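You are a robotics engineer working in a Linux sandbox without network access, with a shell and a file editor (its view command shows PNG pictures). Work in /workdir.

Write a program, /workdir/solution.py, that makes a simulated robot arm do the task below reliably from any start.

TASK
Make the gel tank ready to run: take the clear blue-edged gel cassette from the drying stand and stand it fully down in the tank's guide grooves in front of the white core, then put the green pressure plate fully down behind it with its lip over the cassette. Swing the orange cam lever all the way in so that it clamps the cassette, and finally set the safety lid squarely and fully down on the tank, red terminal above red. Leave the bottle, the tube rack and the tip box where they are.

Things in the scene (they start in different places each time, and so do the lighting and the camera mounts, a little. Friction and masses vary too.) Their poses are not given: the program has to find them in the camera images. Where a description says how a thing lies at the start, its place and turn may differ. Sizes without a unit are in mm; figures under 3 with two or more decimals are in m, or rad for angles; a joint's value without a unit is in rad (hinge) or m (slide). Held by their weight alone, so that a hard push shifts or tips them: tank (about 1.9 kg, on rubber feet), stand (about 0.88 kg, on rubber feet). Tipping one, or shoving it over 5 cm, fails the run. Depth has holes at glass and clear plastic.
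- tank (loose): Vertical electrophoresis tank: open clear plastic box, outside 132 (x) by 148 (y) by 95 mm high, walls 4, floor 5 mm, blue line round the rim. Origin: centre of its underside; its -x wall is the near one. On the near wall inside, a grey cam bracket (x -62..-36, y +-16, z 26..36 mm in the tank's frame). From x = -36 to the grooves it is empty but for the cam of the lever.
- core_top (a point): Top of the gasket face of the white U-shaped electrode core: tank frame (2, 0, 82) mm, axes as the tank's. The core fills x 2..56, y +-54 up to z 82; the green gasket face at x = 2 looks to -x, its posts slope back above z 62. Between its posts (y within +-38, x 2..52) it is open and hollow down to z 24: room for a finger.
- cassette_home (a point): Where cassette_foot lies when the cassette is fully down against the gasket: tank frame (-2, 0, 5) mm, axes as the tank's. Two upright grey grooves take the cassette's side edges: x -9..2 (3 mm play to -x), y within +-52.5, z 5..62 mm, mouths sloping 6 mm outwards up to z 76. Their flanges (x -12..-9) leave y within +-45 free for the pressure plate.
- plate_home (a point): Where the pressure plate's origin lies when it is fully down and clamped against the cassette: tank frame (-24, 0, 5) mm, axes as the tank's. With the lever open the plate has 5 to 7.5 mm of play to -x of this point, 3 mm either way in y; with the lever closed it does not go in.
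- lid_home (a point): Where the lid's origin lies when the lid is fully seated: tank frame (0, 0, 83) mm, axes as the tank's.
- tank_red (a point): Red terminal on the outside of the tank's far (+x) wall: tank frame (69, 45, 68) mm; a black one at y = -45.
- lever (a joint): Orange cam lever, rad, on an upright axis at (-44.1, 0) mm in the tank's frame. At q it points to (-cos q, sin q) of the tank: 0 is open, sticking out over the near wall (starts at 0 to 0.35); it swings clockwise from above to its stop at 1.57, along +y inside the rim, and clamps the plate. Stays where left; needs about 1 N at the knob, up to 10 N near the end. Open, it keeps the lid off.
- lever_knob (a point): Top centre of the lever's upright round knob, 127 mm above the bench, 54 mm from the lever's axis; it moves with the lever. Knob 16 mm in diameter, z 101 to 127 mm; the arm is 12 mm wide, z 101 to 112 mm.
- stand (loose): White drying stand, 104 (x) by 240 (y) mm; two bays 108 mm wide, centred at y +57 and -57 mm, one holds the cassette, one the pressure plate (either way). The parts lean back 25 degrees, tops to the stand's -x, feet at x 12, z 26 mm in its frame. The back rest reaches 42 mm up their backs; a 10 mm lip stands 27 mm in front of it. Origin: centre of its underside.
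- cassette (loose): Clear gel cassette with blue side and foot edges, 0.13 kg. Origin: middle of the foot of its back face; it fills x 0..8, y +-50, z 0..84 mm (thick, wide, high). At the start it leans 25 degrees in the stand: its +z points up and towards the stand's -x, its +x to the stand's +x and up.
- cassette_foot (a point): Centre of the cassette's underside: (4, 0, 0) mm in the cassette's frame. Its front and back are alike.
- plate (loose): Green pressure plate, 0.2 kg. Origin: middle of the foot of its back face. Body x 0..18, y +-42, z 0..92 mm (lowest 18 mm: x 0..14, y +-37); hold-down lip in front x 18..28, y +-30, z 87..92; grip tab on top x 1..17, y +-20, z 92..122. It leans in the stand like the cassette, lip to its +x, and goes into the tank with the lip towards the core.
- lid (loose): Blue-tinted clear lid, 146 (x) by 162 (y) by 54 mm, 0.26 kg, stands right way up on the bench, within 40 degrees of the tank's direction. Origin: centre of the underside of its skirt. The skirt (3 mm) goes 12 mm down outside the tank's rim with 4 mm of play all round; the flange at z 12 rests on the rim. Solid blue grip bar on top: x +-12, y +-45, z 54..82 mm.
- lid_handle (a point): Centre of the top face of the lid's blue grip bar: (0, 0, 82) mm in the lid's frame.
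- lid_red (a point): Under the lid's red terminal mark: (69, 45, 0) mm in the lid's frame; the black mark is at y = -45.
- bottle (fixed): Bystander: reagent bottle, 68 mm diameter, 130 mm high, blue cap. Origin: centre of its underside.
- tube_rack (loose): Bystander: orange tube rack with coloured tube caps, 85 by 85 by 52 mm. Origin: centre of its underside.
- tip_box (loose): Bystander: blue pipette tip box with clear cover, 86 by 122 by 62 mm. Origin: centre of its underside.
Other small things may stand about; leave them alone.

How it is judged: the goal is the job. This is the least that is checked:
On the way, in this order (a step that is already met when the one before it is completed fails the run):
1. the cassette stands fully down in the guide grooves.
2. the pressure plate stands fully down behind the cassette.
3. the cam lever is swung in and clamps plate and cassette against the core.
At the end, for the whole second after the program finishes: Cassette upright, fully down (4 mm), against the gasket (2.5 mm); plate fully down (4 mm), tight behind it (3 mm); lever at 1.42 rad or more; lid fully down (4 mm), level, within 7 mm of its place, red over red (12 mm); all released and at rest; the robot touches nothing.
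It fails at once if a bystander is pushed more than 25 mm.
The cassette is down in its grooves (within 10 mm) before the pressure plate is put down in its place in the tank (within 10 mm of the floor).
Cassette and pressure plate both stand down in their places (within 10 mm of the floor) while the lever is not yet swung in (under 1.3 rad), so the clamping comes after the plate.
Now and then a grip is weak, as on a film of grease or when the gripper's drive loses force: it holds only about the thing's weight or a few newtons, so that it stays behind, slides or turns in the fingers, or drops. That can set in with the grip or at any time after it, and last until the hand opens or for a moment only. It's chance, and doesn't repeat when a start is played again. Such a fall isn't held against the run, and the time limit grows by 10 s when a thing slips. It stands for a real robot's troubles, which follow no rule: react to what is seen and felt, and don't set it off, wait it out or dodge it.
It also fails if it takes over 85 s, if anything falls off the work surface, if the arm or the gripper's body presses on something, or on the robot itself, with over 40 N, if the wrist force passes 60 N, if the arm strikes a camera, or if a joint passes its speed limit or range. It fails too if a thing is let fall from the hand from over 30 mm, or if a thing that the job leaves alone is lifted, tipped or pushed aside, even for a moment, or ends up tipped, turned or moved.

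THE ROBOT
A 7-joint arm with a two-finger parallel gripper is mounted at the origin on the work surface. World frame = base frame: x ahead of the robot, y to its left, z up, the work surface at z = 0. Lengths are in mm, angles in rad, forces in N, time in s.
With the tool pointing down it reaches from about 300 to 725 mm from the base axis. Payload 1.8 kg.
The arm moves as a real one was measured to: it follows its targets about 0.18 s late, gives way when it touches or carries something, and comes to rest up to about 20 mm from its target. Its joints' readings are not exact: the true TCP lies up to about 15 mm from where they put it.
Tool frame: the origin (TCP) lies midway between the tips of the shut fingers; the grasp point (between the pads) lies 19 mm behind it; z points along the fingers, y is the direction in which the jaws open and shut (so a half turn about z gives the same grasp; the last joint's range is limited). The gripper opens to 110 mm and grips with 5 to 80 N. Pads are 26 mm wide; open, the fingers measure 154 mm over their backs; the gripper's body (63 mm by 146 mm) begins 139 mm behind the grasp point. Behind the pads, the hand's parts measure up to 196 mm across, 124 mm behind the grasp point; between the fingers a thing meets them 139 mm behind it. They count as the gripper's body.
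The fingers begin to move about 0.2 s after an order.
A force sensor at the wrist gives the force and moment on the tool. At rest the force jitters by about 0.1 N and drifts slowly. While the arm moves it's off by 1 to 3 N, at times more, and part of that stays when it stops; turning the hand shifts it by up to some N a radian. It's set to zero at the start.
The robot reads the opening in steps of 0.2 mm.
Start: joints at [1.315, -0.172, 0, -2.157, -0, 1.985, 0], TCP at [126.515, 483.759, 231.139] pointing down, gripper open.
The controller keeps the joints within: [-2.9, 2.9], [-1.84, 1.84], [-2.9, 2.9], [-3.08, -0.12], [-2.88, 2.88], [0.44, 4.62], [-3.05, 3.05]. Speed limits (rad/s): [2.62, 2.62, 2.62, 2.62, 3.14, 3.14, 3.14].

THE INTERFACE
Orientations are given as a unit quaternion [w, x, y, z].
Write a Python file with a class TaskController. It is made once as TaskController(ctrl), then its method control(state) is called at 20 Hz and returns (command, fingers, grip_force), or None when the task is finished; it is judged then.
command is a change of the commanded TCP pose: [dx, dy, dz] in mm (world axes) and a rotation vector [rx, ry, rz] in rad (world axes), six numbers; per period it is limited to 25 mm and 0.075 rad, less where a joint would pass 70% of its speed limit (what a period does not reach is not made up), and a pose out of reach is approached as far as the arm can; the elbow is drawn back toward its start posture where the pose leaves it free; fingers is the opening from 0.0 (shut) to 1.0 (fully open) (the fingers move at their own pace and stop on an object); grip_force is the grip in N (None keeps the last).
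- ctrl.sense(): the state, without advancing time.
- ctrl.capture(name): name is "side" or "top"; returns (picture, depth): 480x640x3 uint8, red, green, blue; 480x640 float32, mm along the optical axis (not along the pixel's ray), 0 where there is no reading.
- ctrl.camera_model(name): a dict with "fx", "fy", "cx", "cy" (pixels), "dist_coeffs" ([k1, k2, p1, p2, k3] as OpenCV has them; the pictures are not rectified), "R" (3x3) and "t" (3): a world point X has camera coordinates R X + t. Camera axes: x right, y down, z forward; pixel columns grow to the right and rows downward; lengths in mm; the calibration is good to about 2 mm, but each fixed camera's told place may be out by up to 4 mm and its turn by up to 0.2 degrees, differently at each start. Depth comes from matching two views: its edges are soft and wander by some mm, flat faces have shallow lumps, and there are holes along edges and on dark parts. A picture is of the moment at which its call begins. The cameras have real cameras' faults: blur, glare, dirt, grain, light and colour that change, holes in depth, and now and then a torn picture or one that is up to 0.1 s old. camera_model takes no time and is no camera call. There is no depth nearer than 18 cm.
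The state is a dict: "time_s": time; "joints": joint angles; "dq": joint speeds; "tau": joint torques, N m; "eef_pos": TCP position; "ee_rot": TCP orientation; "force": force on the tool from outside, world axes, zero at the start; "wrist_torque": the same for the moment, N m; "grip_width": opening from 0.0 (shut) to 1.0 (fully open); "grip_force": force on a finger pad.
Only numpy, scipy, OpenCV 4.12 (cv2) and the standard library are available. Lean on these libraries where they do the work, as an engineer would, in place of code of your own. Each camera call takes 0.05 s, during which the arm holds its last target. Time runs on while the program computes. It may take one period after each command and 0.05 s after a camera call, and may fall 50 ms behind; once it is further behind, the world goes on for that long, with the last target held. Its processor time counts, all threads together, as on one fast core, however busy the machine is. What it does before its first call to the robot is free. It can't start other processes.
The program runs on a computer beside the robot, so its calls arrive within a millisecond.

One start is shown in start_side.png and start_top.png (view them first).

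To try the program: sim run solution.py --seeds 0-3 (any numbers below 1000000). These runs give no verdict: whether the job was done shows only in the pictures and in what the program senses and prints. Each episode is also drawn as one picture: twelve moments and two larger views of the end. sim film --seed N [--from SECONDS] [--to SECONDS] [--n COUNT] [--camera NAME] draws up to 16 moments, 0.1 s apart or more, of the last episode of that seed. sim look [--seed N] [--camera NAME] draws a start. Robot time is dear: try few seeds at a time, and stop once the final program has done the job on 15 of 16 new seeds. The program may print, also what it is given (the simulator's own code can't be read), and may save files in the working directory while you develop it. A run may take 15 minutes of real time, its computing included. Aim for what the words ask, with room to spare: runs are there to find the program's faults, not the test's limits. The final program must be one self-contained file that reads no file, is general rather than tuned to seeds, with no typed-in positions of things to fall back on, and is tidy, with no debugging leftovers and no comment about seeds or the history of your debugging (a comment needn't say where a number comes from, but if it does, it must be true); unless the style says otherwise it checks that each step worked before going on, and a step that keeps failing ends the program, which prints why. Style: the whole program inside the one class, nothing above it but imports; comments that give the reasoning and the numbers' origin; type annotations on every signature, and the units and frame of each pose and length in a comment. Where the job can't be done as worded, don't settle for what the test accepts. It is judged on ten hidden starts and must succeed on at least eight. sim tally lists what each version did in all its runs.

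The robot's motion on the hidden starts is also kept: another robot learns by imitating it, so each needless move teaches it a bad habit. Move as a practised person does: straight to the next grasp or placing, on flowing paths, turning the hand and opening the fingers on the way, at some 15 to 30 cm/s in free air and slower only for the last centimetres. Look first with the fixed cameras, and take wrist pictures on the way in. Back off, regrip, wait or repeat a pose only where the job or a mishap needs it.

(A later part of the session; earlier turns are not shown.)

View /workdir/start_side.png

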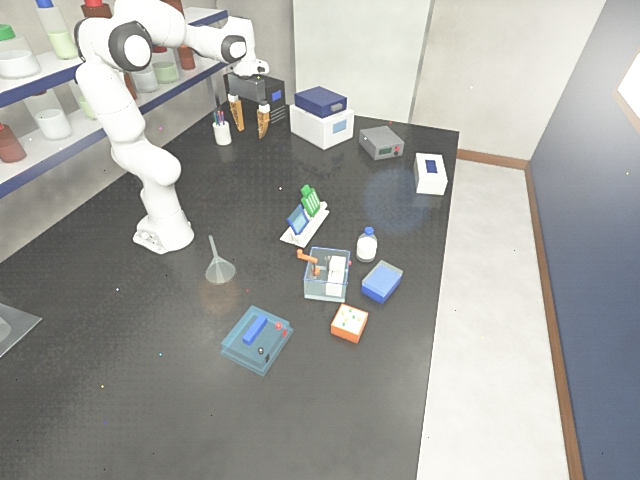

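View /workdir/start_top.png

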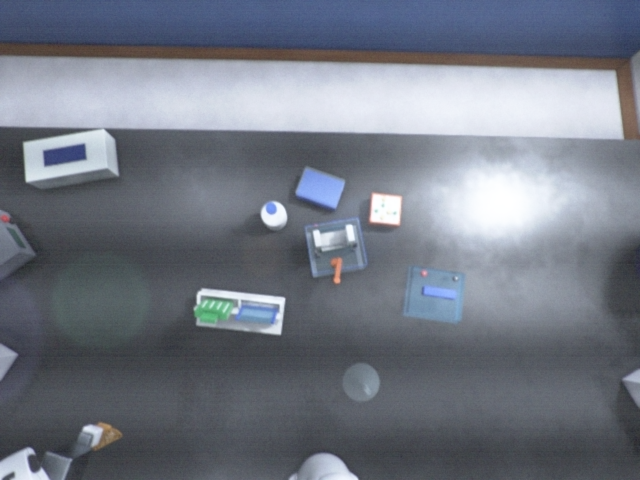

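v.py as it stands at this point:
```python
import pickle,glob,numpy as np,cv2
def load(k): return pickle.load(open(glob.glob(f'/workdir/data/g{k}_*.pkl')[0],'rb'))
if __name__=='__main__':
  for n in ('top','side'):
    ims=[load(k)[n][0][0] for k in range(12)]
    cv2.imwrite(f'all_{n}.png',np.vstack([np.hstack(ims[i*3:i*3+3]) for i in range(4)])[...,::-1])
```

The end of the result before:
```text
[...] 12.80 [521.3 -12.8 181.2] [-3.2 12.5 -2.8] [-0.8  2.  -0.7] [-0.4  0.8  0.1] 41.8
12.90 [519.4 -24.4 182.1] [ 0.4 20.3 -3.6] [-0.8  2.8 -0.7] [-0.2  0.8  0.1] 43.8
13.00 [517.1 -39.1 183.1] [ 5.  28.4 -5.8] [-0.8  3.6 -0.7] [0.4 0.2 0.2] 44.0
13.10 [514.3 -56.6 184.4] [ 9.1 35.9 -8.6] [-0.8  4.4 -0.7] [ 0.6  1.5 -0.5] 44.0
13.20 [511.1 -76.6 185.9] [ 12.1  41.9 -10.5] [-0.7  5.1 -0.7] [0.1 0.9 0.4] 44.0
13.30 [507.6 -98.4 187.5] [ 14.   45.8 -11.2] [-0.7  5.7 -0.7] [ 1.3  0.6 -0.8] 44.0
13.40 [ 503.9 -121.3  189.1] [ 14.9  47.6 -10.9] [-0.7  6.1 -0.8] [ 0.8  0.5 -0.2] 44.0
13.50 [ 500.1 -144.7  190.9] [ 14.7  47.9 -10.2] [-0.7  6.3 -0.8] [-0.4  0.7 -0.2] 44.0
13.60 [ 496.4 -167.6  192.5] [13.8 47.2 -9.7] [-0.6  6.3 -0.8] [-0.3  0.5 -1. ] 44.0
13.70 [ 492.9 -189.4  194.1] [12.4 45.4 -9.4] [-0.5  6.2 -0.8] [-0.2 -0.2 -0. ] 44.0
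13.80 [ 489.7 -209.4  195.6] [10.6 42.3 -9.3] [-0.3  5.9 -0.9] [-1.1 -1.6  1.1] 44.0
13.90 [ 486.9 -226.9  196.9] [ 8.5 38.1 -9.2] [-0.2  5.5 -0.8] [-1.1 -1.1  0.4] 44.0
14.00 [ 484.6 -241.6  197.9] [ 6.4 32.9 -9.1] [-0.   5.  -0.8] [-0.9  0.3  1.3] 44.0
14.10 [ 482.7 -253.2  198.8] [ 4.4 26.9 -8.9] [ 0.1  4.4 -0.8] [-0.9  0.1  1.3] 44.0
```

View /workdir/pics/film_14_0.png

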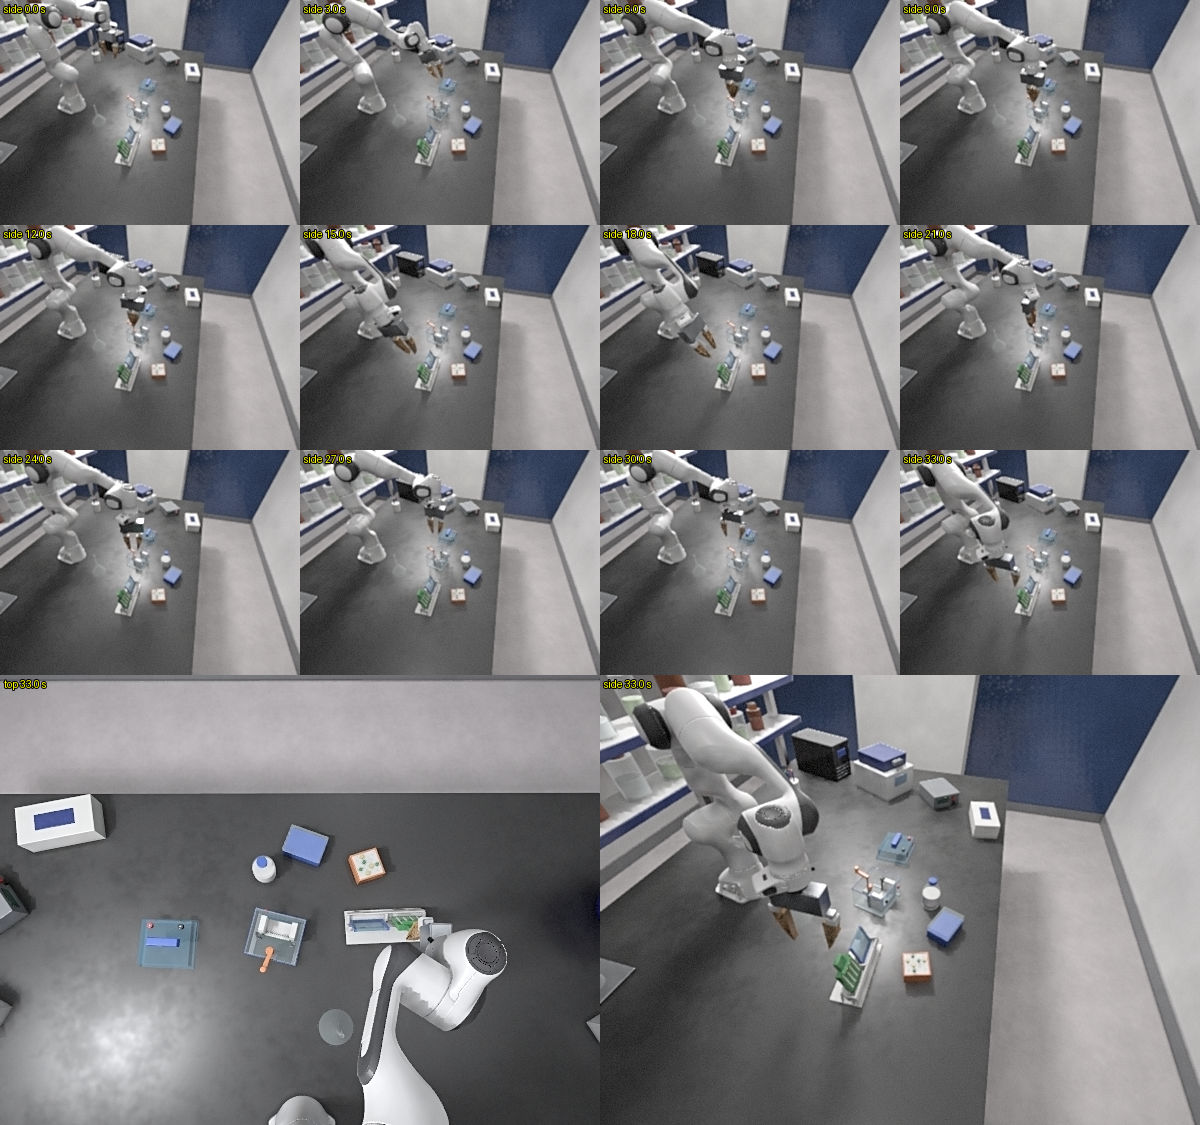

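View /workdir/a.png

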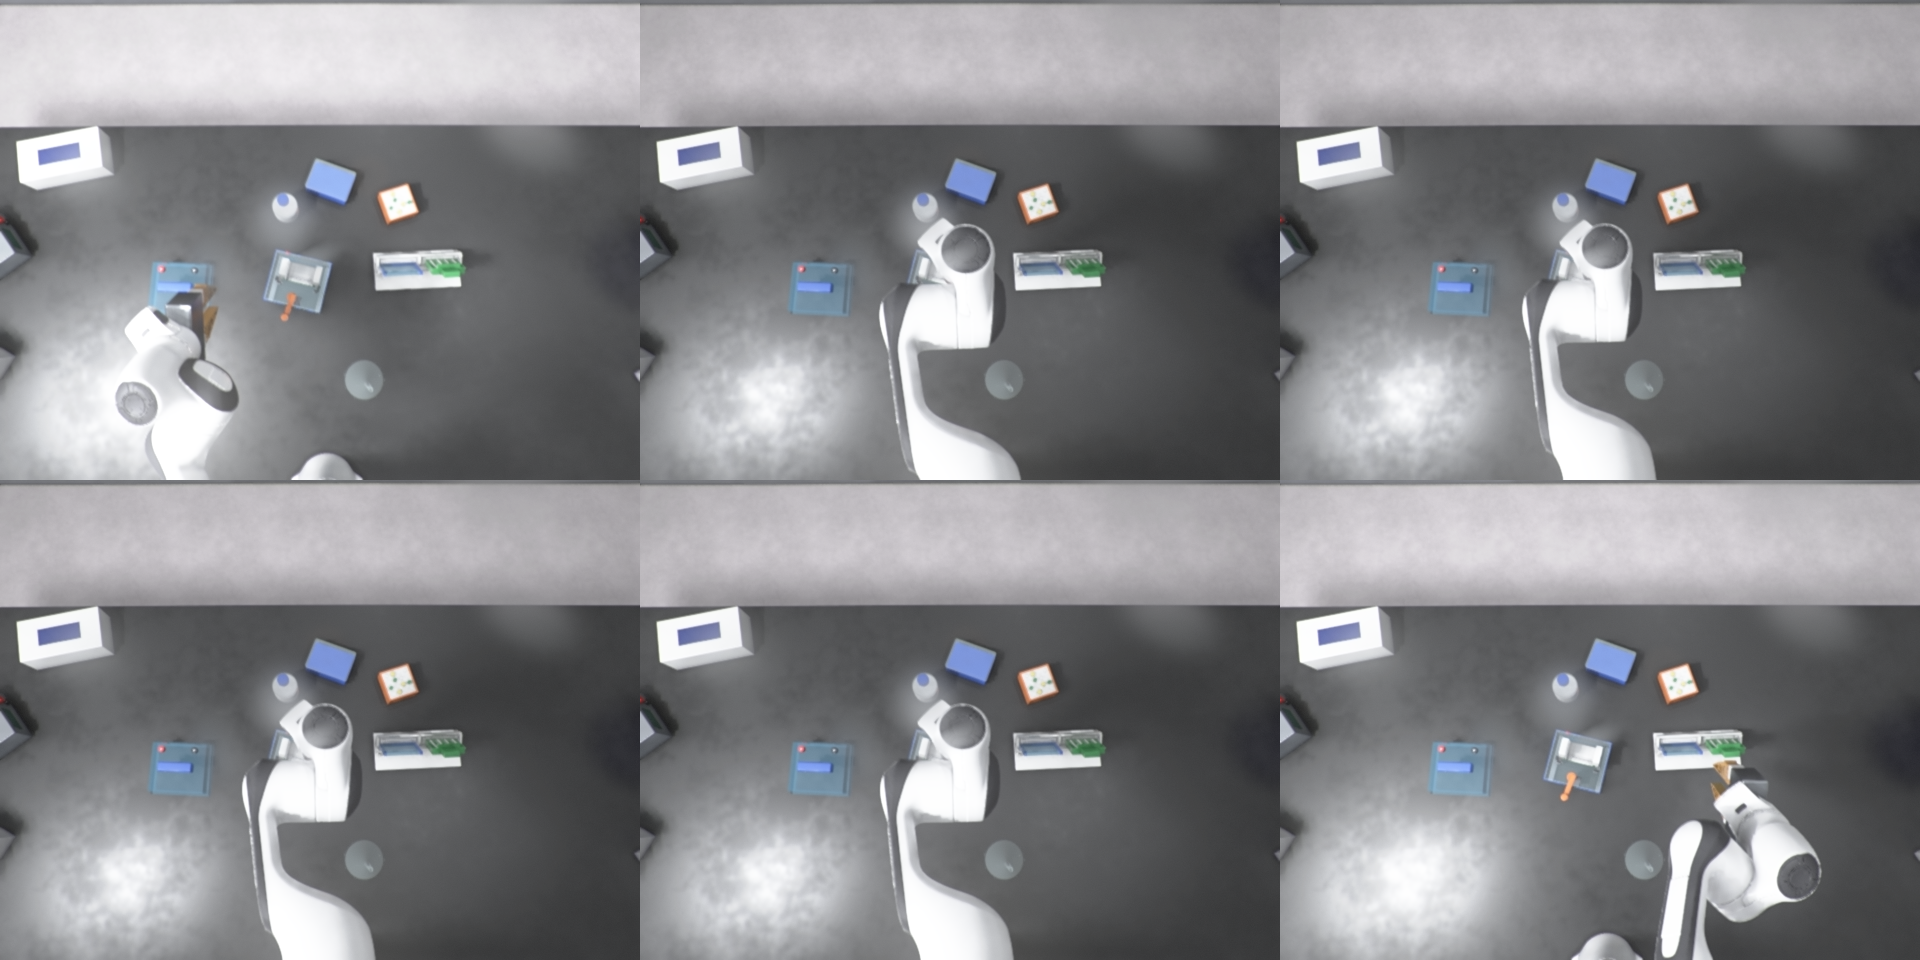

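```bash
cd /workdir; cat > v5.py <<'E'
import pickle,numpy as np,cv2
from v import load
from scipy.spatial.transform import Rotation as Rot
def proj(m,P):
    K=np.array([[m['fx'],0,m['cx']],[0,m['fy'],m['cy']],[0,0,1]])
    return cv2.projectPoints(np.array(P,float).reshape(-1,3),cv2.Rodrigues(m['R'])[0],m['t'],K,m['dist_coeffs'])[0][:,0]
G=[load(k) for k in range(12)]
def getrun(i):
    d=pickle.load(open(f'd2/r{i}.pkl','rb'))
    k=np.argmin([np.mean((g['top'][0][1]==0)!=(d['shots'][0]['top'][0][1]==0)) for g in G]); d['k']=k
    d['m']={n:G[k][n+'_m'] for n in('top','side')}; return d
if __name__=='__main__':
  rows=[]
  for i in range(4):
    d=getrun(i); print(d['k']); r=[]
    for j,n in((0,'side'),(1,'side'),(1,'top'),(2,'side'),(6,'top')):
        sh=d['shots'][j]; s=sh['state']; R=Rot.from_quat(s['ee_rot'],scalar_first=True); w=s['grip_width']*55
        uv=proj(d['m'][n],s['eef_pos']+R.apply([[0,0,-50],[0,w,0],[0,-w,0],[0,w,-100],[0,-w,-100]]))
        c=uv[0].astype(int)-32; im=cv2.resize(sh[n][0][0][c[1]:c[1]+64,c[0]:c[0]+64,::-1],None,fx=6,fy=6,interpolation=cv2.INTER_CUBIC)
        for p in uv[1:]: cv2.circle(im,tuple(((p-c+.5)*6).astype(int)),3,(0,0,255),-1)
        r.append(im)
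    rows.append(np.hstack(r))
  cv2.imwrite('a.png',np.vstack(rows))
E
python3 v5.py
```

View /workdir/a.png

```text
0
1
4
3
```

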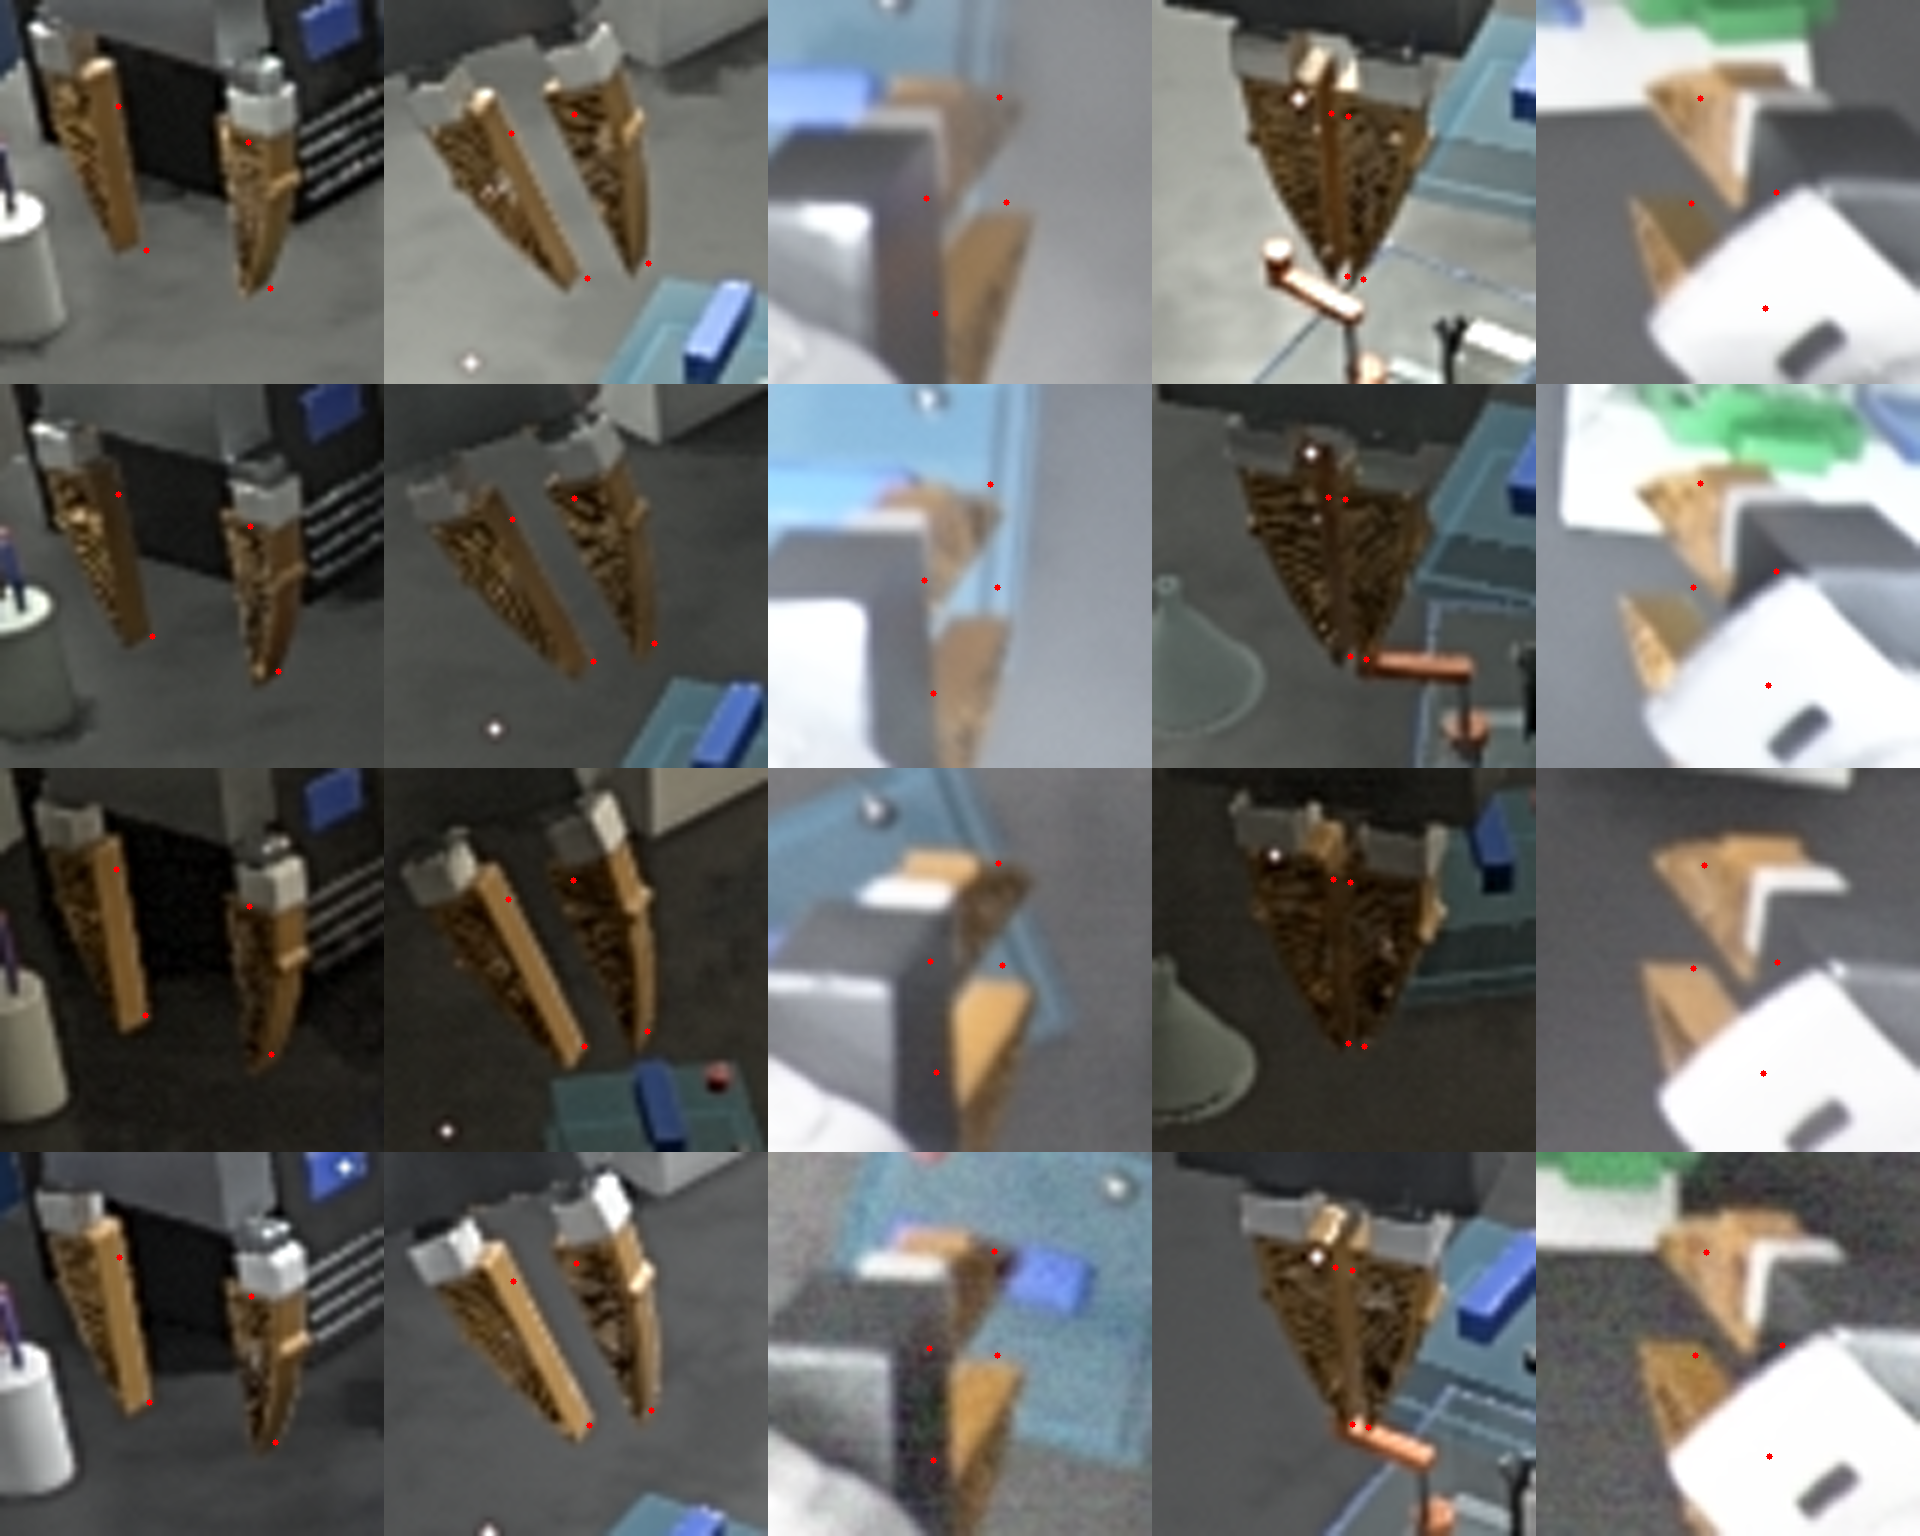

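```bash
cd /workdir; rm d2/m*.pkl; cat > per.py <<'E'
import numpy as np, cv2, itertools, time
from scipy.spatial.transform import Rotation as Rot
def box(x0,x1,y,z0,z1): return np.array(list(itertools.product((x0,x1),(-y,y),(z0,z1))),float)
def pose(p=(0,0,0),rv=(0,0,0)):
    T=np.eye(4);T[:3,:3]=cv2.Rodrigues(np.array(rv,float))[0];T[:3,3]=p;return T
def app(T,P): return P@T[:3,:3].T+T[:3,3]
def mkcam(m):
    return dict(K=np.array([[m['fx'],0,m['cx']],[0,m['fy'],m['cy']],[0,0,1]]),d=np.array(m['dist_coeffs']),R=m['R'],r=cv2.Rodrigues(m['R'])[0],c=-m['R'].T@m['t'])
def project(cam,P):
    uv,J=cv2.projectPoints(np.ascontiguousarray(P-cam['c']),cam['r'],np.zeros(3),cam['K'],cam['d'])
    return uv[:,0],J[:,3:6].reshape(-1,2,3)@cam['R']
def rays(cam,uv):
    r=cv2.undistortPoints(np.array(uv,float).reshape(-1,1,2),cam['K'],cam['d'])[:,0]
    return np.c_[r,np.ones(len(r))]@cam['R']
SH=dict(tank=[box(-66,66,74,0,95)],lid=[box(-73,73,81,0,15),box(-66,66,74,15,54)],cas=[box(0,8,50,0,84)],
  plate=[box(0,18,42,18,92),box(18,28,30,87,92),box(1,17,20,92,122)],bar=[box(-12,12,45,54,82)])
def edges(cam,img,solids,reach,hide=(),piece=7.):
    hulls=[];segs=[]
    for k,V in enumerate(list(solids)+list(hide)):
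        uv=project(cam,V)[0].astype(np.float32); i=cv2.convexHull(uv,returnPoints=False)[:,0]; hulls.append(uv[i])
        if k<len(solids):
            for a,b in zip(i,np.roll(i,-1)):
                L=np.linalg.norm(uv[b]-uv[a])
                if L<4: continue
                n=max(1,int(round((L-2)/piece))); e=(uv[b]-uv[a])/L
                for j in range(n):
                    f=(1+(j+.5)*(L-2)/n)/L; segs.append((*(V[a]+f*(V[b]-V[a])),*e,(L-2)/n,k))
    S=np.array(segs); X=S[:,:3]; uv,J=project(cam,X); e=S[:,3:5]; nrm=np.c_[e[:,1],-e[:,0]]
    keep=np.array([all(cv2.pointPolygonTest(h,tuple(p+1.5*n),True)<-.5 for k,h in enumerate(hulls) if k!=o) for p,n,o in zip(uv,nrm,S[:,6])])
    s=np.arange(-reach-2,reach+2.01,.5); a=np.linspace(-.4,.4,5)
    G=uv[:,None,None]+nrm[:,None,None]*s[None,None,:,None]+(e*S[:,5:6])[:,None,None]*a[None,:,None,None]
    G=G.reshape(-1,len(s),2).astype(np.float32)
    prof=cv2.remap(img,G,None,cv2.INTER_LINEAR,borderMode=cv2.BORDER_REPLICATE).reshape(len(X),5,-1).mean(1)
    g=prof[:,:-6]+prof[:,1:-5]+prof[:,2:-4]-prof[:,4:-2]-prof[:,5:-1]-prof[:,6:]; g/=3; s=s[3:-3]
    i=np.argmax((g*np.exp(-.5*(s/(reach*1.2))**2))[:,1:-1],1)+1; r=np.arange(len(X))
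    l,c,h=g[r,i-1],g[r,i],g[r,i+1]
    d=s[i]+.5*np.clip(.5*(l-h)/np.minimum(l-2*c+h,-1e-6),-1,1)
    return X[keep],np.einsum('ni,nij->nj',nrm,J)[keep],d[keep],c[keep],uv[keep],nrm[keep]
def chroma(rgb,w):
    f=cv2.GaussianBlur(rgb.astype(np.float32),(0,0),.6)
    return f@np.float32(w)
def find(cam,hole):
    g=4.; xs=np.arange(250,800,g); ys=np.arange(-560,560,g)
    Xg,Yg=np.meshgrid(xs,ys,indexing='ij'); out={}
    uv=project(cam,np.c_[Xg.ravel(),Yg.ravel(),np.full(Xg.size,80.)])[0]
    flat=cv2.remap(hole,uv.reshape(*Xg.shape,2).astype(np.float32),None,cv2.INTER_LINEAR)
    a=np.arange(-30,31)*g; U,V=np.meshgrid(a,a,indexing='ij')
    for name in('tank','lid'):
        best=(-1,)
        for yaw in np.radians(np.arange(-64,65,8)):
            x=np.cos(yaw)*U+np.sin(yaw)*V; y=-np.sin(yaw)*U+np.cos(yaw)*V
            if name=='tank': t=(abs(x)<66)&(abs(y)<74)&~((x>2)&(x<56)&(abs(y)<54))&~((x<-34)&(abs(y)<12))
            else: t=(abs(x)<70)&(abs(y)<78)&~((abs(x)<12)&(abs(y)<45))
            r=cv2.matchTemplate(flat,t.astype(np.float32),cv2.TM_CCOEFF_NORMED); _,v,_,l=cv2.minMaxLoc(r)
            if v>best[0]: best=(v,xs[l[1]+30],ys[l[0]+30],yaw)
        out[name]=best
    return out
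def draw(im,cam,solids,col,x0,y0,f):
    for V in solids:
        uv=project(cam,V)[0]; h=cv2.convexHull(((uv-[x0,y0]+.5)*f*16).astype(np.int32)); cv2.polylines(im,[h],True,col,1,cv2.LINE_AA,4)
E
cat > t1.py <<'E'
from per import *
from v import load
np.set_printoptions(precision=1,suppress=True,linewidth=200)
ims=[]
for k in range(12):
    d=load(k); cams={n:mkcam(d[n+'_m']) for n in('top','side')}
    hole={n:np.all([c[1]==0 for c in d[n][:3]],0).astype(np.float32) for n in cams}
    t=time.time(); o=find(cams['top'],hole['top']); t=time.time()-t
    row=[];res={}
    for n in cams:
      for name in('tank','lid'):
        p=np.array(o[name][1:]); h=cv2.GaussianBlur(cv2.morphologyEx(hole[n],cv2.MORPH_CLOSE,np.ones((2,2)),anchor=(0,0)) if 0 else hole[n],(0,0),.5)
        for reach in(6,4,3,2,2):
            T=pose((p[0],p[1],0),(0,0,p[2])); X,A,dd,c,uv,nr=edges(cams[n],h,[app(T,v) for v in SH[name]],reach)
            A=np.c_[A[:,:2],A[:,1]*(X[:,0]-p[0])-A[:,0]*(X[:,1]-p[1]),np.ones(len(X))]; w0=(c>.4)*1.; w=w0
            for _ in range(5):
                s=np.linalg.lstsq(A*w[:,None],dd*w,rcond=None)[0]; r=dd-A@s; w=w0/np.sqrt(1+(r/.6)**2)
            p+=s[:3]
        res[n,name]=np.r_[p[:2],np.degrees(p[2]),s[3]*10,10*np.median(abs(r[w0>0]))]
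        T=pose((p[0],p[1],0),(0,0,p[2])); x0,y0=(project(cams[n],app(T,np.array([[0,0,45.]])))[0][0]-45).astype(int)
        for src in (np.dstack([255-hole[n]*200]*3).astype(np.uint8),d[n][0][0][...,::-1]):
          im=cv2.resize(src[y0:y0+90,x0:x0+90],None,fx=5,fy=5,interpolation=cv2.INTER_NEAREST)
          draw(im,cams[n],[app(T,v) for v in SH[name]+(SH['bar'] if name=='lid' else [])],(0,0,255),x0,y0,5); row.append(im)
    print(k,'%.2f'%t,[round(o[n][0],2) for n in o],res['top','tank'],res['top','lid'],res['side','tank'][:3]-res['top','tank'][:3],res['side','lid'][:3]-res['top','lid'][:3],res['side','tank'][3:],res['side','lid'][3:])
    ims+= [np.hstack(row[:4]),np.hstack(row[4:])]
cv2.imwrite('a.png',np.vstack([ims[i] for i in(0,1,16,17)]))
E
python3 t1.py
```

View /workdir/a.png

```text
0 0.03 [0.85, 0.88] [523.7  75.9 -14.    1.    0.9] [512.5 401.7  -2.5  -0.6   3.5] [-5.9  1.4  0.1] [-8.   1.7 -0.6] [-0.8  1.9] [1.4 0.9]
1 0.03 [0.77, 0.89] [568.8 132.8  12.6   1.    1.1] [510.6 379.   -3.8  -0.8   3.2] [ 3.  -2.8 -0. ] [ 2.5 -8.7 -0.8] [1.3 0.7] [0.9 1.8]
2 0.02 [0.84, 0.88] [526.  -21.   -6.1   1.6   1.2] [ 567.9 -270.5  -20.9   -6.4    3.2] [-0.7  2.1 -0.3] [0.6 1.9 0. ] [-0.8  2. ] [1.3 0.5]
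3 0.02 [0.8, 0.91] [558.2  82.2 -11.8   2.1   0.9] [504.8 298.9 -12.6  -4.2   6. ] [-1.   2.2 -0.2] [-1.9 -0.4  0.5] [-1.9  2. ] [1.8 1. ]
4 0.02 [0.85, 0.89] [529.1 -55.2   2.6   1.1   2.2] [472.1 380.1  25.7  -3.9   4.8] [ 1.1  1.9 -0.6] [ 1.5 -3.1 -0.4] [-1.8  1.6] [-1.3  2.3]
5 0.02 [0.75, 0.9] [601.   49.1 -12.2   0.8   0.6] [521.4 279.4  -3.7  -2.1   3.1] [ 0.   2.2 -0.3] [-3.2  2.1  0.3] [-1.5  1.7] [1.8 1.8]
6 0.02 [0.81, 0.89] [555.8 -87.7   8.    1.8   1.2] [ 454.9 -376.8  -22.3   -3.3    4.8] [-8.5  1.4 -0.2] [-8.3 -0.4 -0. ] [-1.2  1.5] [1.1 1.2]
7 0.02 [0.81, 0.9] [584.1 -75.9  -3.7   1.    1.6] [ 532.1 -371.5   -2.5   -1.4    3. ] [ 2.8  5.2 -0.1] [ 0.2  3.8 -0.3] [-0.8  2. ] [1.1 0.4]
8 0.02 [0.85, 0.9] [535.4  -2.8   8.2   1.5   1. ] [ 531.8 -223.2   -5.    -4.6    1.3] [-2.4 -1.3  0.1] [-2.7 -1.  -0. ] [-2.1  1.8] [0.9 0.5]
9 0.02 [0.76, 0.9] [582.4 109.5  -7.6   1.2   1.1] [510.6 356.7 -10.6  -4.    5.3] [-1.2  4.7 -0.8] [-2.5  3.4 -0.1] [-1.2  2.1] [1.2 1. ]
10 0.02 [0.8, 0.89] [ 513.8 -117.1  -13.4    1.3    1.1] [ 566.4 -348.8   11.    -1.2    3.4] [3.5 3.8 0.6] [ 1.6 -0.1 -0.2] [-0.2  1.8] [1.1 0.9]
11 0.02 [0.78, 0.92] [616.1 -52.2 -10.3   1.3   0.7] [501.  213.4  -0.3  -0.8   3.8] [-2.7  9.2  0.1] [-6.   8.9 -0.1] [-0.7  1.8] [2.3 1.3]
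```

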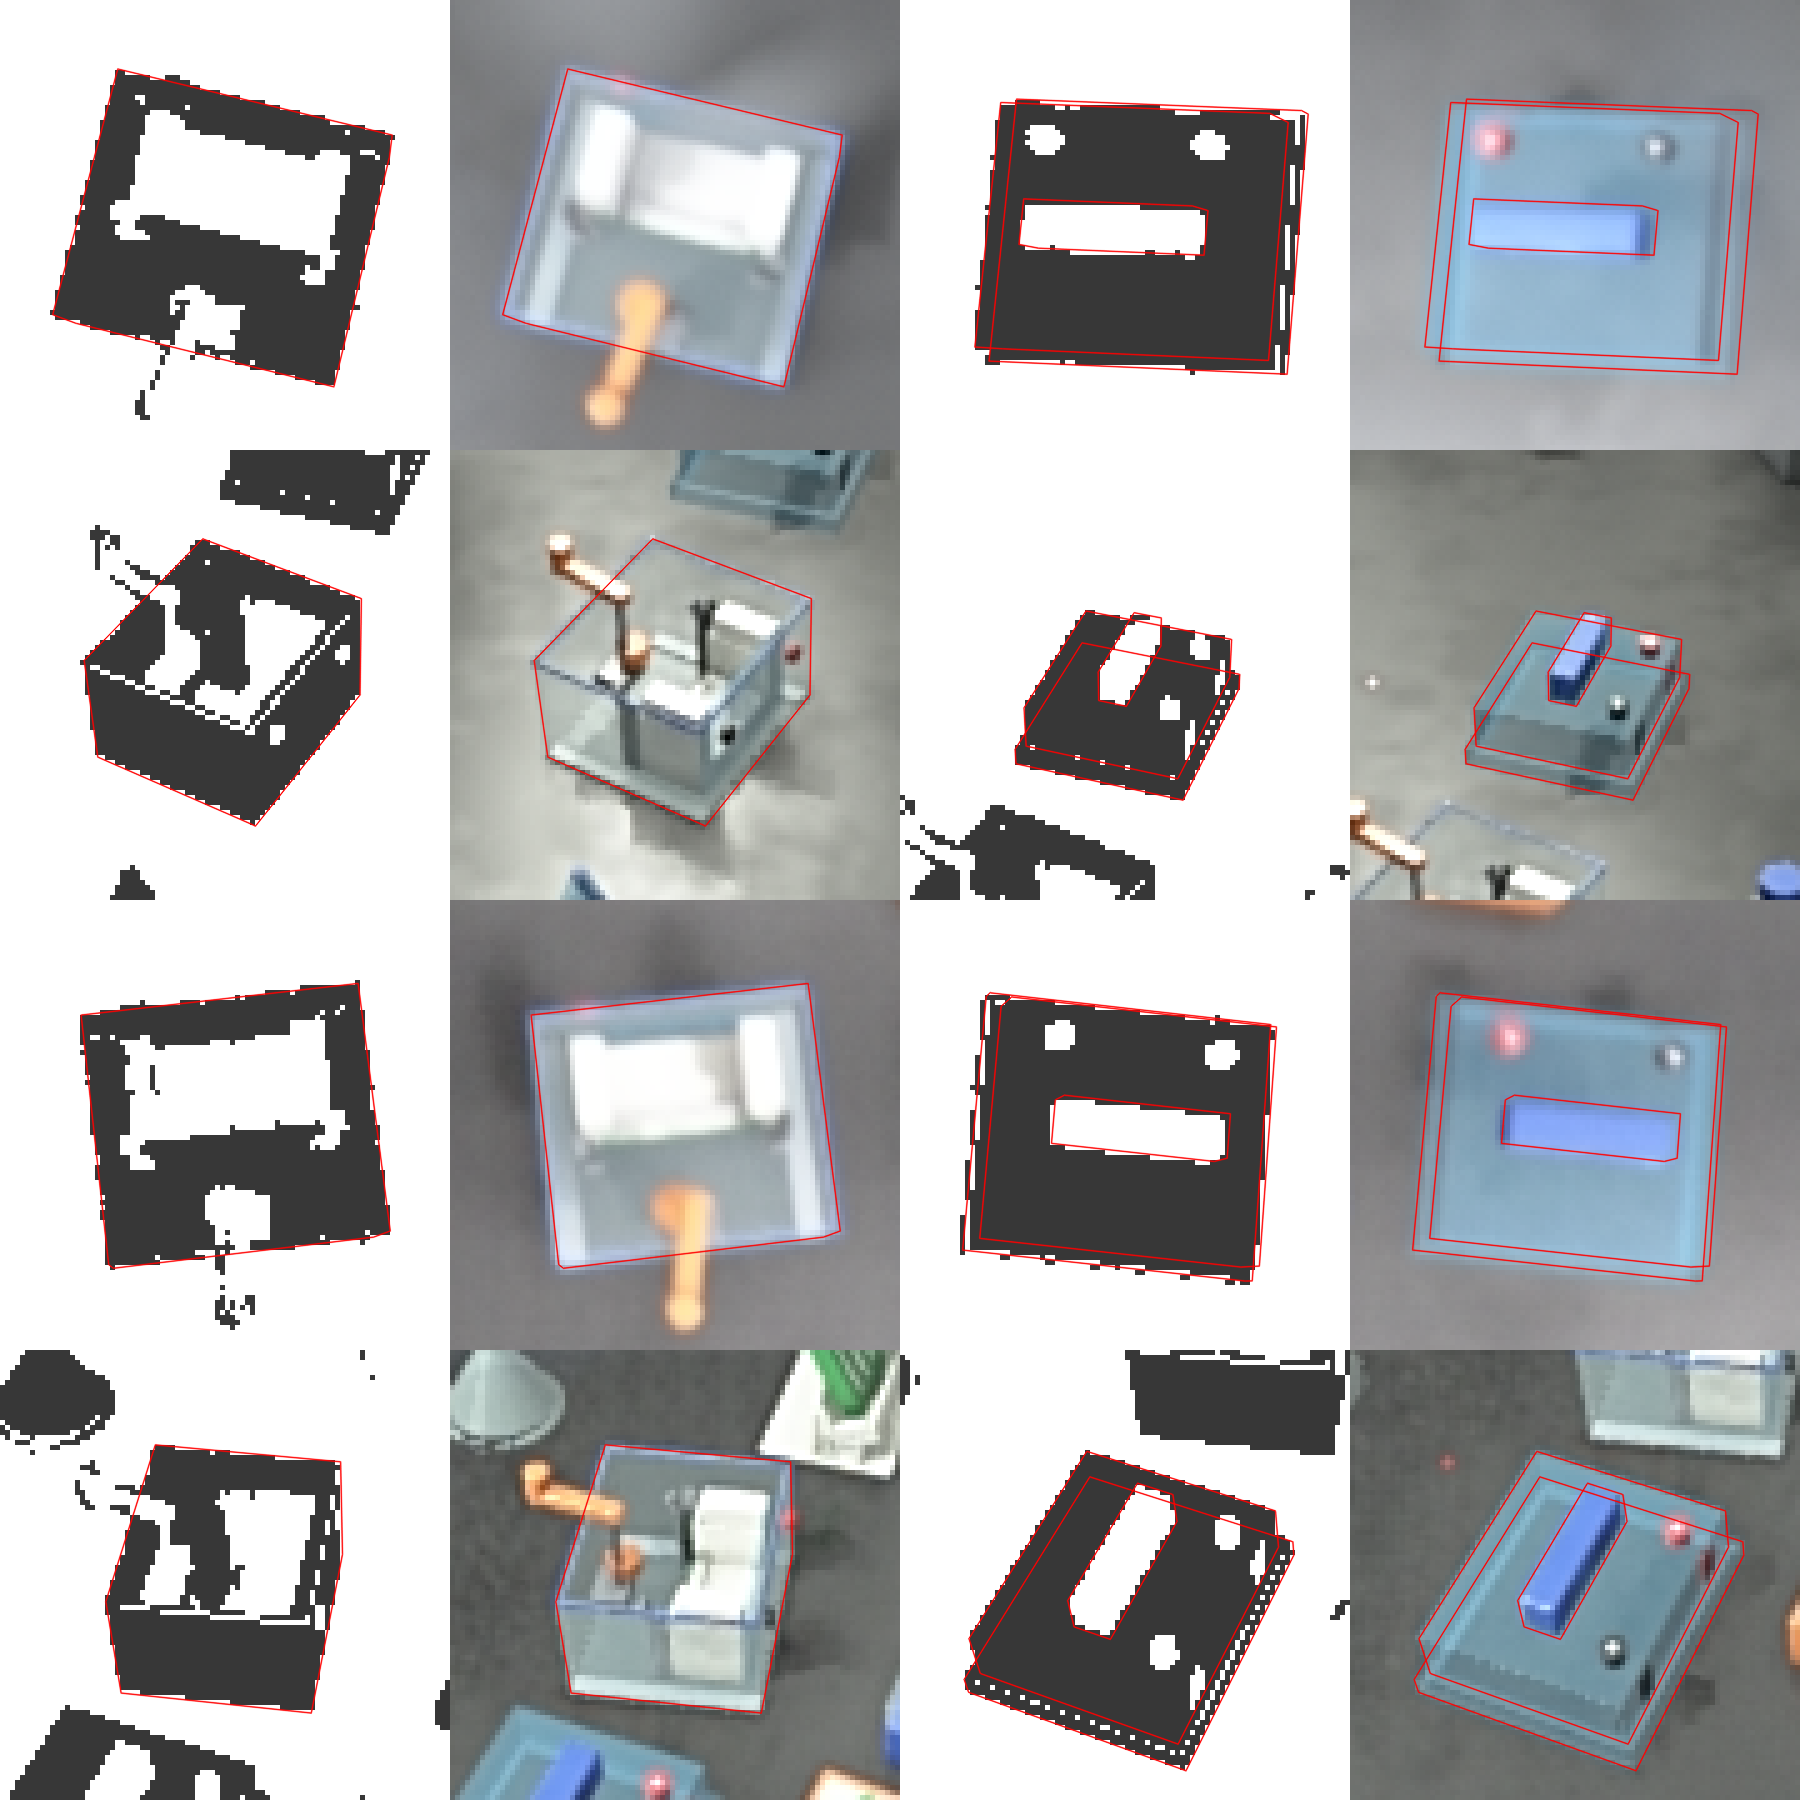

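```bash
cd /workdir; cat > t2.py <<'E'
from per import *
from v5 import getrun
np.set_printoptions(precision=1,suppress=True,linewidth=200)
def fk(q):
    a=(0,0,0,82.5,-82.5,0,88);d=(333,0,316,0,384,0,0);al=np.array((0,-1,1,1,-1,1,1))*np.pi/2;T=np.eye(4);F=[]
    for i in range(7):
        T=T@pose((a[i],0,0),(al[i],0,0))@pose((0,0,d[i]),(0,0,q[i]));F.append(T)
    return F
def fingers(w,prof):
    V=np.array([(sx*hw,y,-z) for z,t,hw in prof for sx in(-1,1) for y in (w/2,w/2+t)])
    return [V,V*[1,-1,1]]
def orange(rgb):
    f=rgb.astype(np.float32); f=f/f[100:400,150:450].mean((0,1)); f=cv2.GaussianBlur(f,(0,0),.5)
    return (f[...,0]-f[...,2])/(f.sum(2)/3+.5)
def tool(s):
    T=np.eye(4);T[:3,:3]=Rot.from_quat(s['ee_rot'],scalar_first=True).as_matrix();T[:3,3]=s['eef_pos'];return T
prof=[(0,3,7),(35,21,10),(75,37,13),(105,40,13)]
if __name__=='__main__':
  rows=[]
  for i in range(4):
    d=getrun(i); cams={n:mkcam(d['m'][n]) for n in d['m']}; r=[]
    for j in(0,1,2,6):
        sh=d['shots'][j]; s=sh['state']; T=tool(s); print((np.linalg.inv(fk(s['joints'])[-1])@T).round(3)[:3].ravel()) if i==0 else 0
        ns=[n for n in cams if n in sh and (n=='side' or j in(1,6))]; img={n:orange(sh[n][0][0]) for n in ns}; F=fingers(s['grip_width']*110,prof); e=np.zeros(3)
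        for reach in(6,4,3,2,2):
            AA=[];D=[];W=[]
            for n in ns:
                Tn=pose(e)@T; hide=[app(Tn,box(-32,32,98,-230,-100))]
                if n=='top': hide.append(app(fk(s['joints'])[-1],box(-50,90,50,40,107)))
                X,A,dd,c,uv,nr=edges(cams[n],img[n],[app(Tn,v) for v in F],reach,hide,5); AA+=[A];D+=[dd];W+=[c>.06]
            A=np.vstack(AA);dd=np.hstack(D);w0=np.hstack(W)*1.;w=w0
            for _ in range(5):
                st=np.linalg.solve((A.T*w)@A+np.eye(3)*.01,(A.T*w)@dd-.01*e); res=dd-A@st; w=w0/(1+(res/.6)**2)
            e+=st
        print(i,j,ns,e,int(w0.sum()),len(w0),np.median(abs(res)).round(2))
        if j in(1,2,6) and i<3:
          for n in ns[:1] if j==6 else ns:
            x0,y0=(project(cams[n],app(T,np.array([[0,0,-50.]])))[0][0]-30).astype(int)
            im=np.hstack([cv2.resize(np.dstack([(img[n]*300+80).clip(0,255)]*3).astype(np.uint8)[y0:y0+60,x0:x0+60],None,fx=8,fy=8,interpolation=cv2.INTER_CUBIC)])
            draw(im,cams[n],[app(pose(e)@T,v) for v in F],(0,0,255),x0,y0,8); r.append(im)
    if r: rows.append(np.hstack(r))
  cv2.imwrite('a.png',np.vstack(rows))
E
python3 t2.py
```

View /workdir/a.png

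```text
[  1.    0.   -0.   -0.   -0.    1.   -0.   -0.    0.    0.    1.  348.3]
0 0 ['side'] [-7.5 -4.1  0.1] 14 14 0.34
[  1.   -0.    0.    0.    0.    1.   -0.   -0.   -0.    0.    1.  348.3]
0 1 ['top', 'side'] [-7.8  0.1  0.8] 19 20 0.25
[  1.    0.    0.    0.   -0.    1.   -0.   -0.   -0.    0.    1.  348.3]
0 2 ['side'] [-3.4  4.7  6.5] 8 8 0.25
[  1.    0.    0.    0.    0.    1.    0.    0.   -0.   -0.    1.  348.3]
0 6 ['top', 'side'] [-3.7 10.5 -4.8] 24 24 0.47
1 0 ['side'] [-5.7 -5.1 -2.4] 13 13 0.17
1 1 ['top', 'side'] [-7.1  3.5 -5.9] 17 17 0.24
1 2 ['side'] [-1.6  2.7  3.3] 7 7 0.26
1 6 ['top', 'side'] [-3.8 11.9 -8.7] 21 21 0.4
2 0 ['side'] [ 1.3 -1.8 -5.2] 14 14 0.27
2 1 ['top', 'side'] [ 2.8 -5.  -7. ] 18 18 0.72
2 2 ['side'] [-1.2  2.4  2.8] 8 8 0.29
2 6 ['top', 'side'] [-0.3 10.  -7.5] 22 22 0.49
3 0 ['side'] [-5.  -3.7 -2.7] 13 13 0.33
3 1 ['top', 'side'] [-2.  -0.8 -1.6] 16 16 0.39
3 2 ['side'] [0.8 4.2 3.7] 7 7 0.32
3 6 ['top', 'side'] [ 1.3 11.1 -7.5] 22 23 0.37
```

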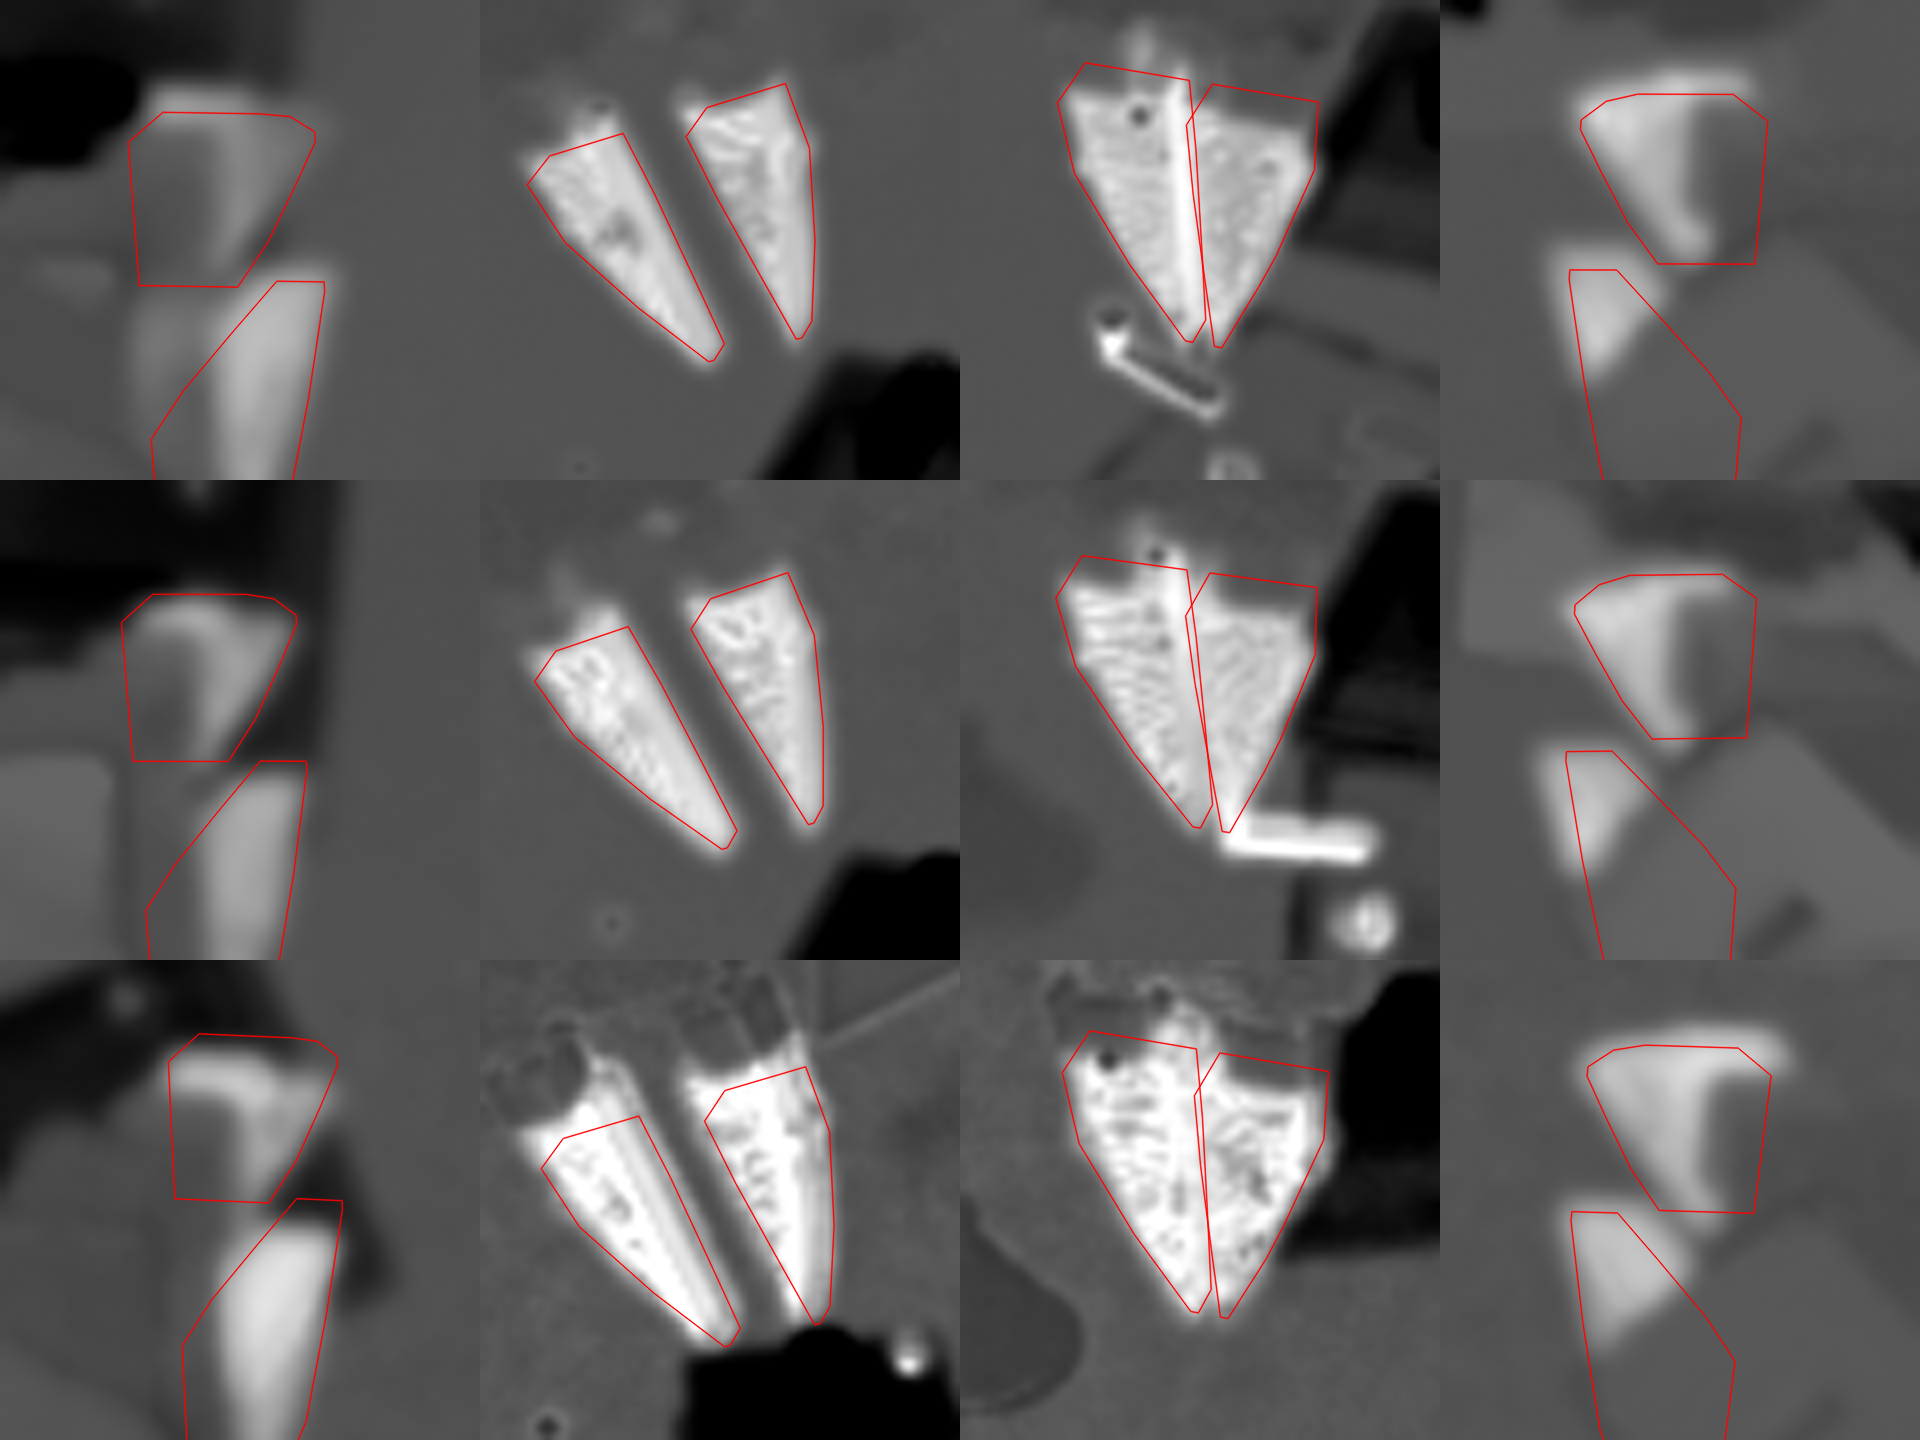

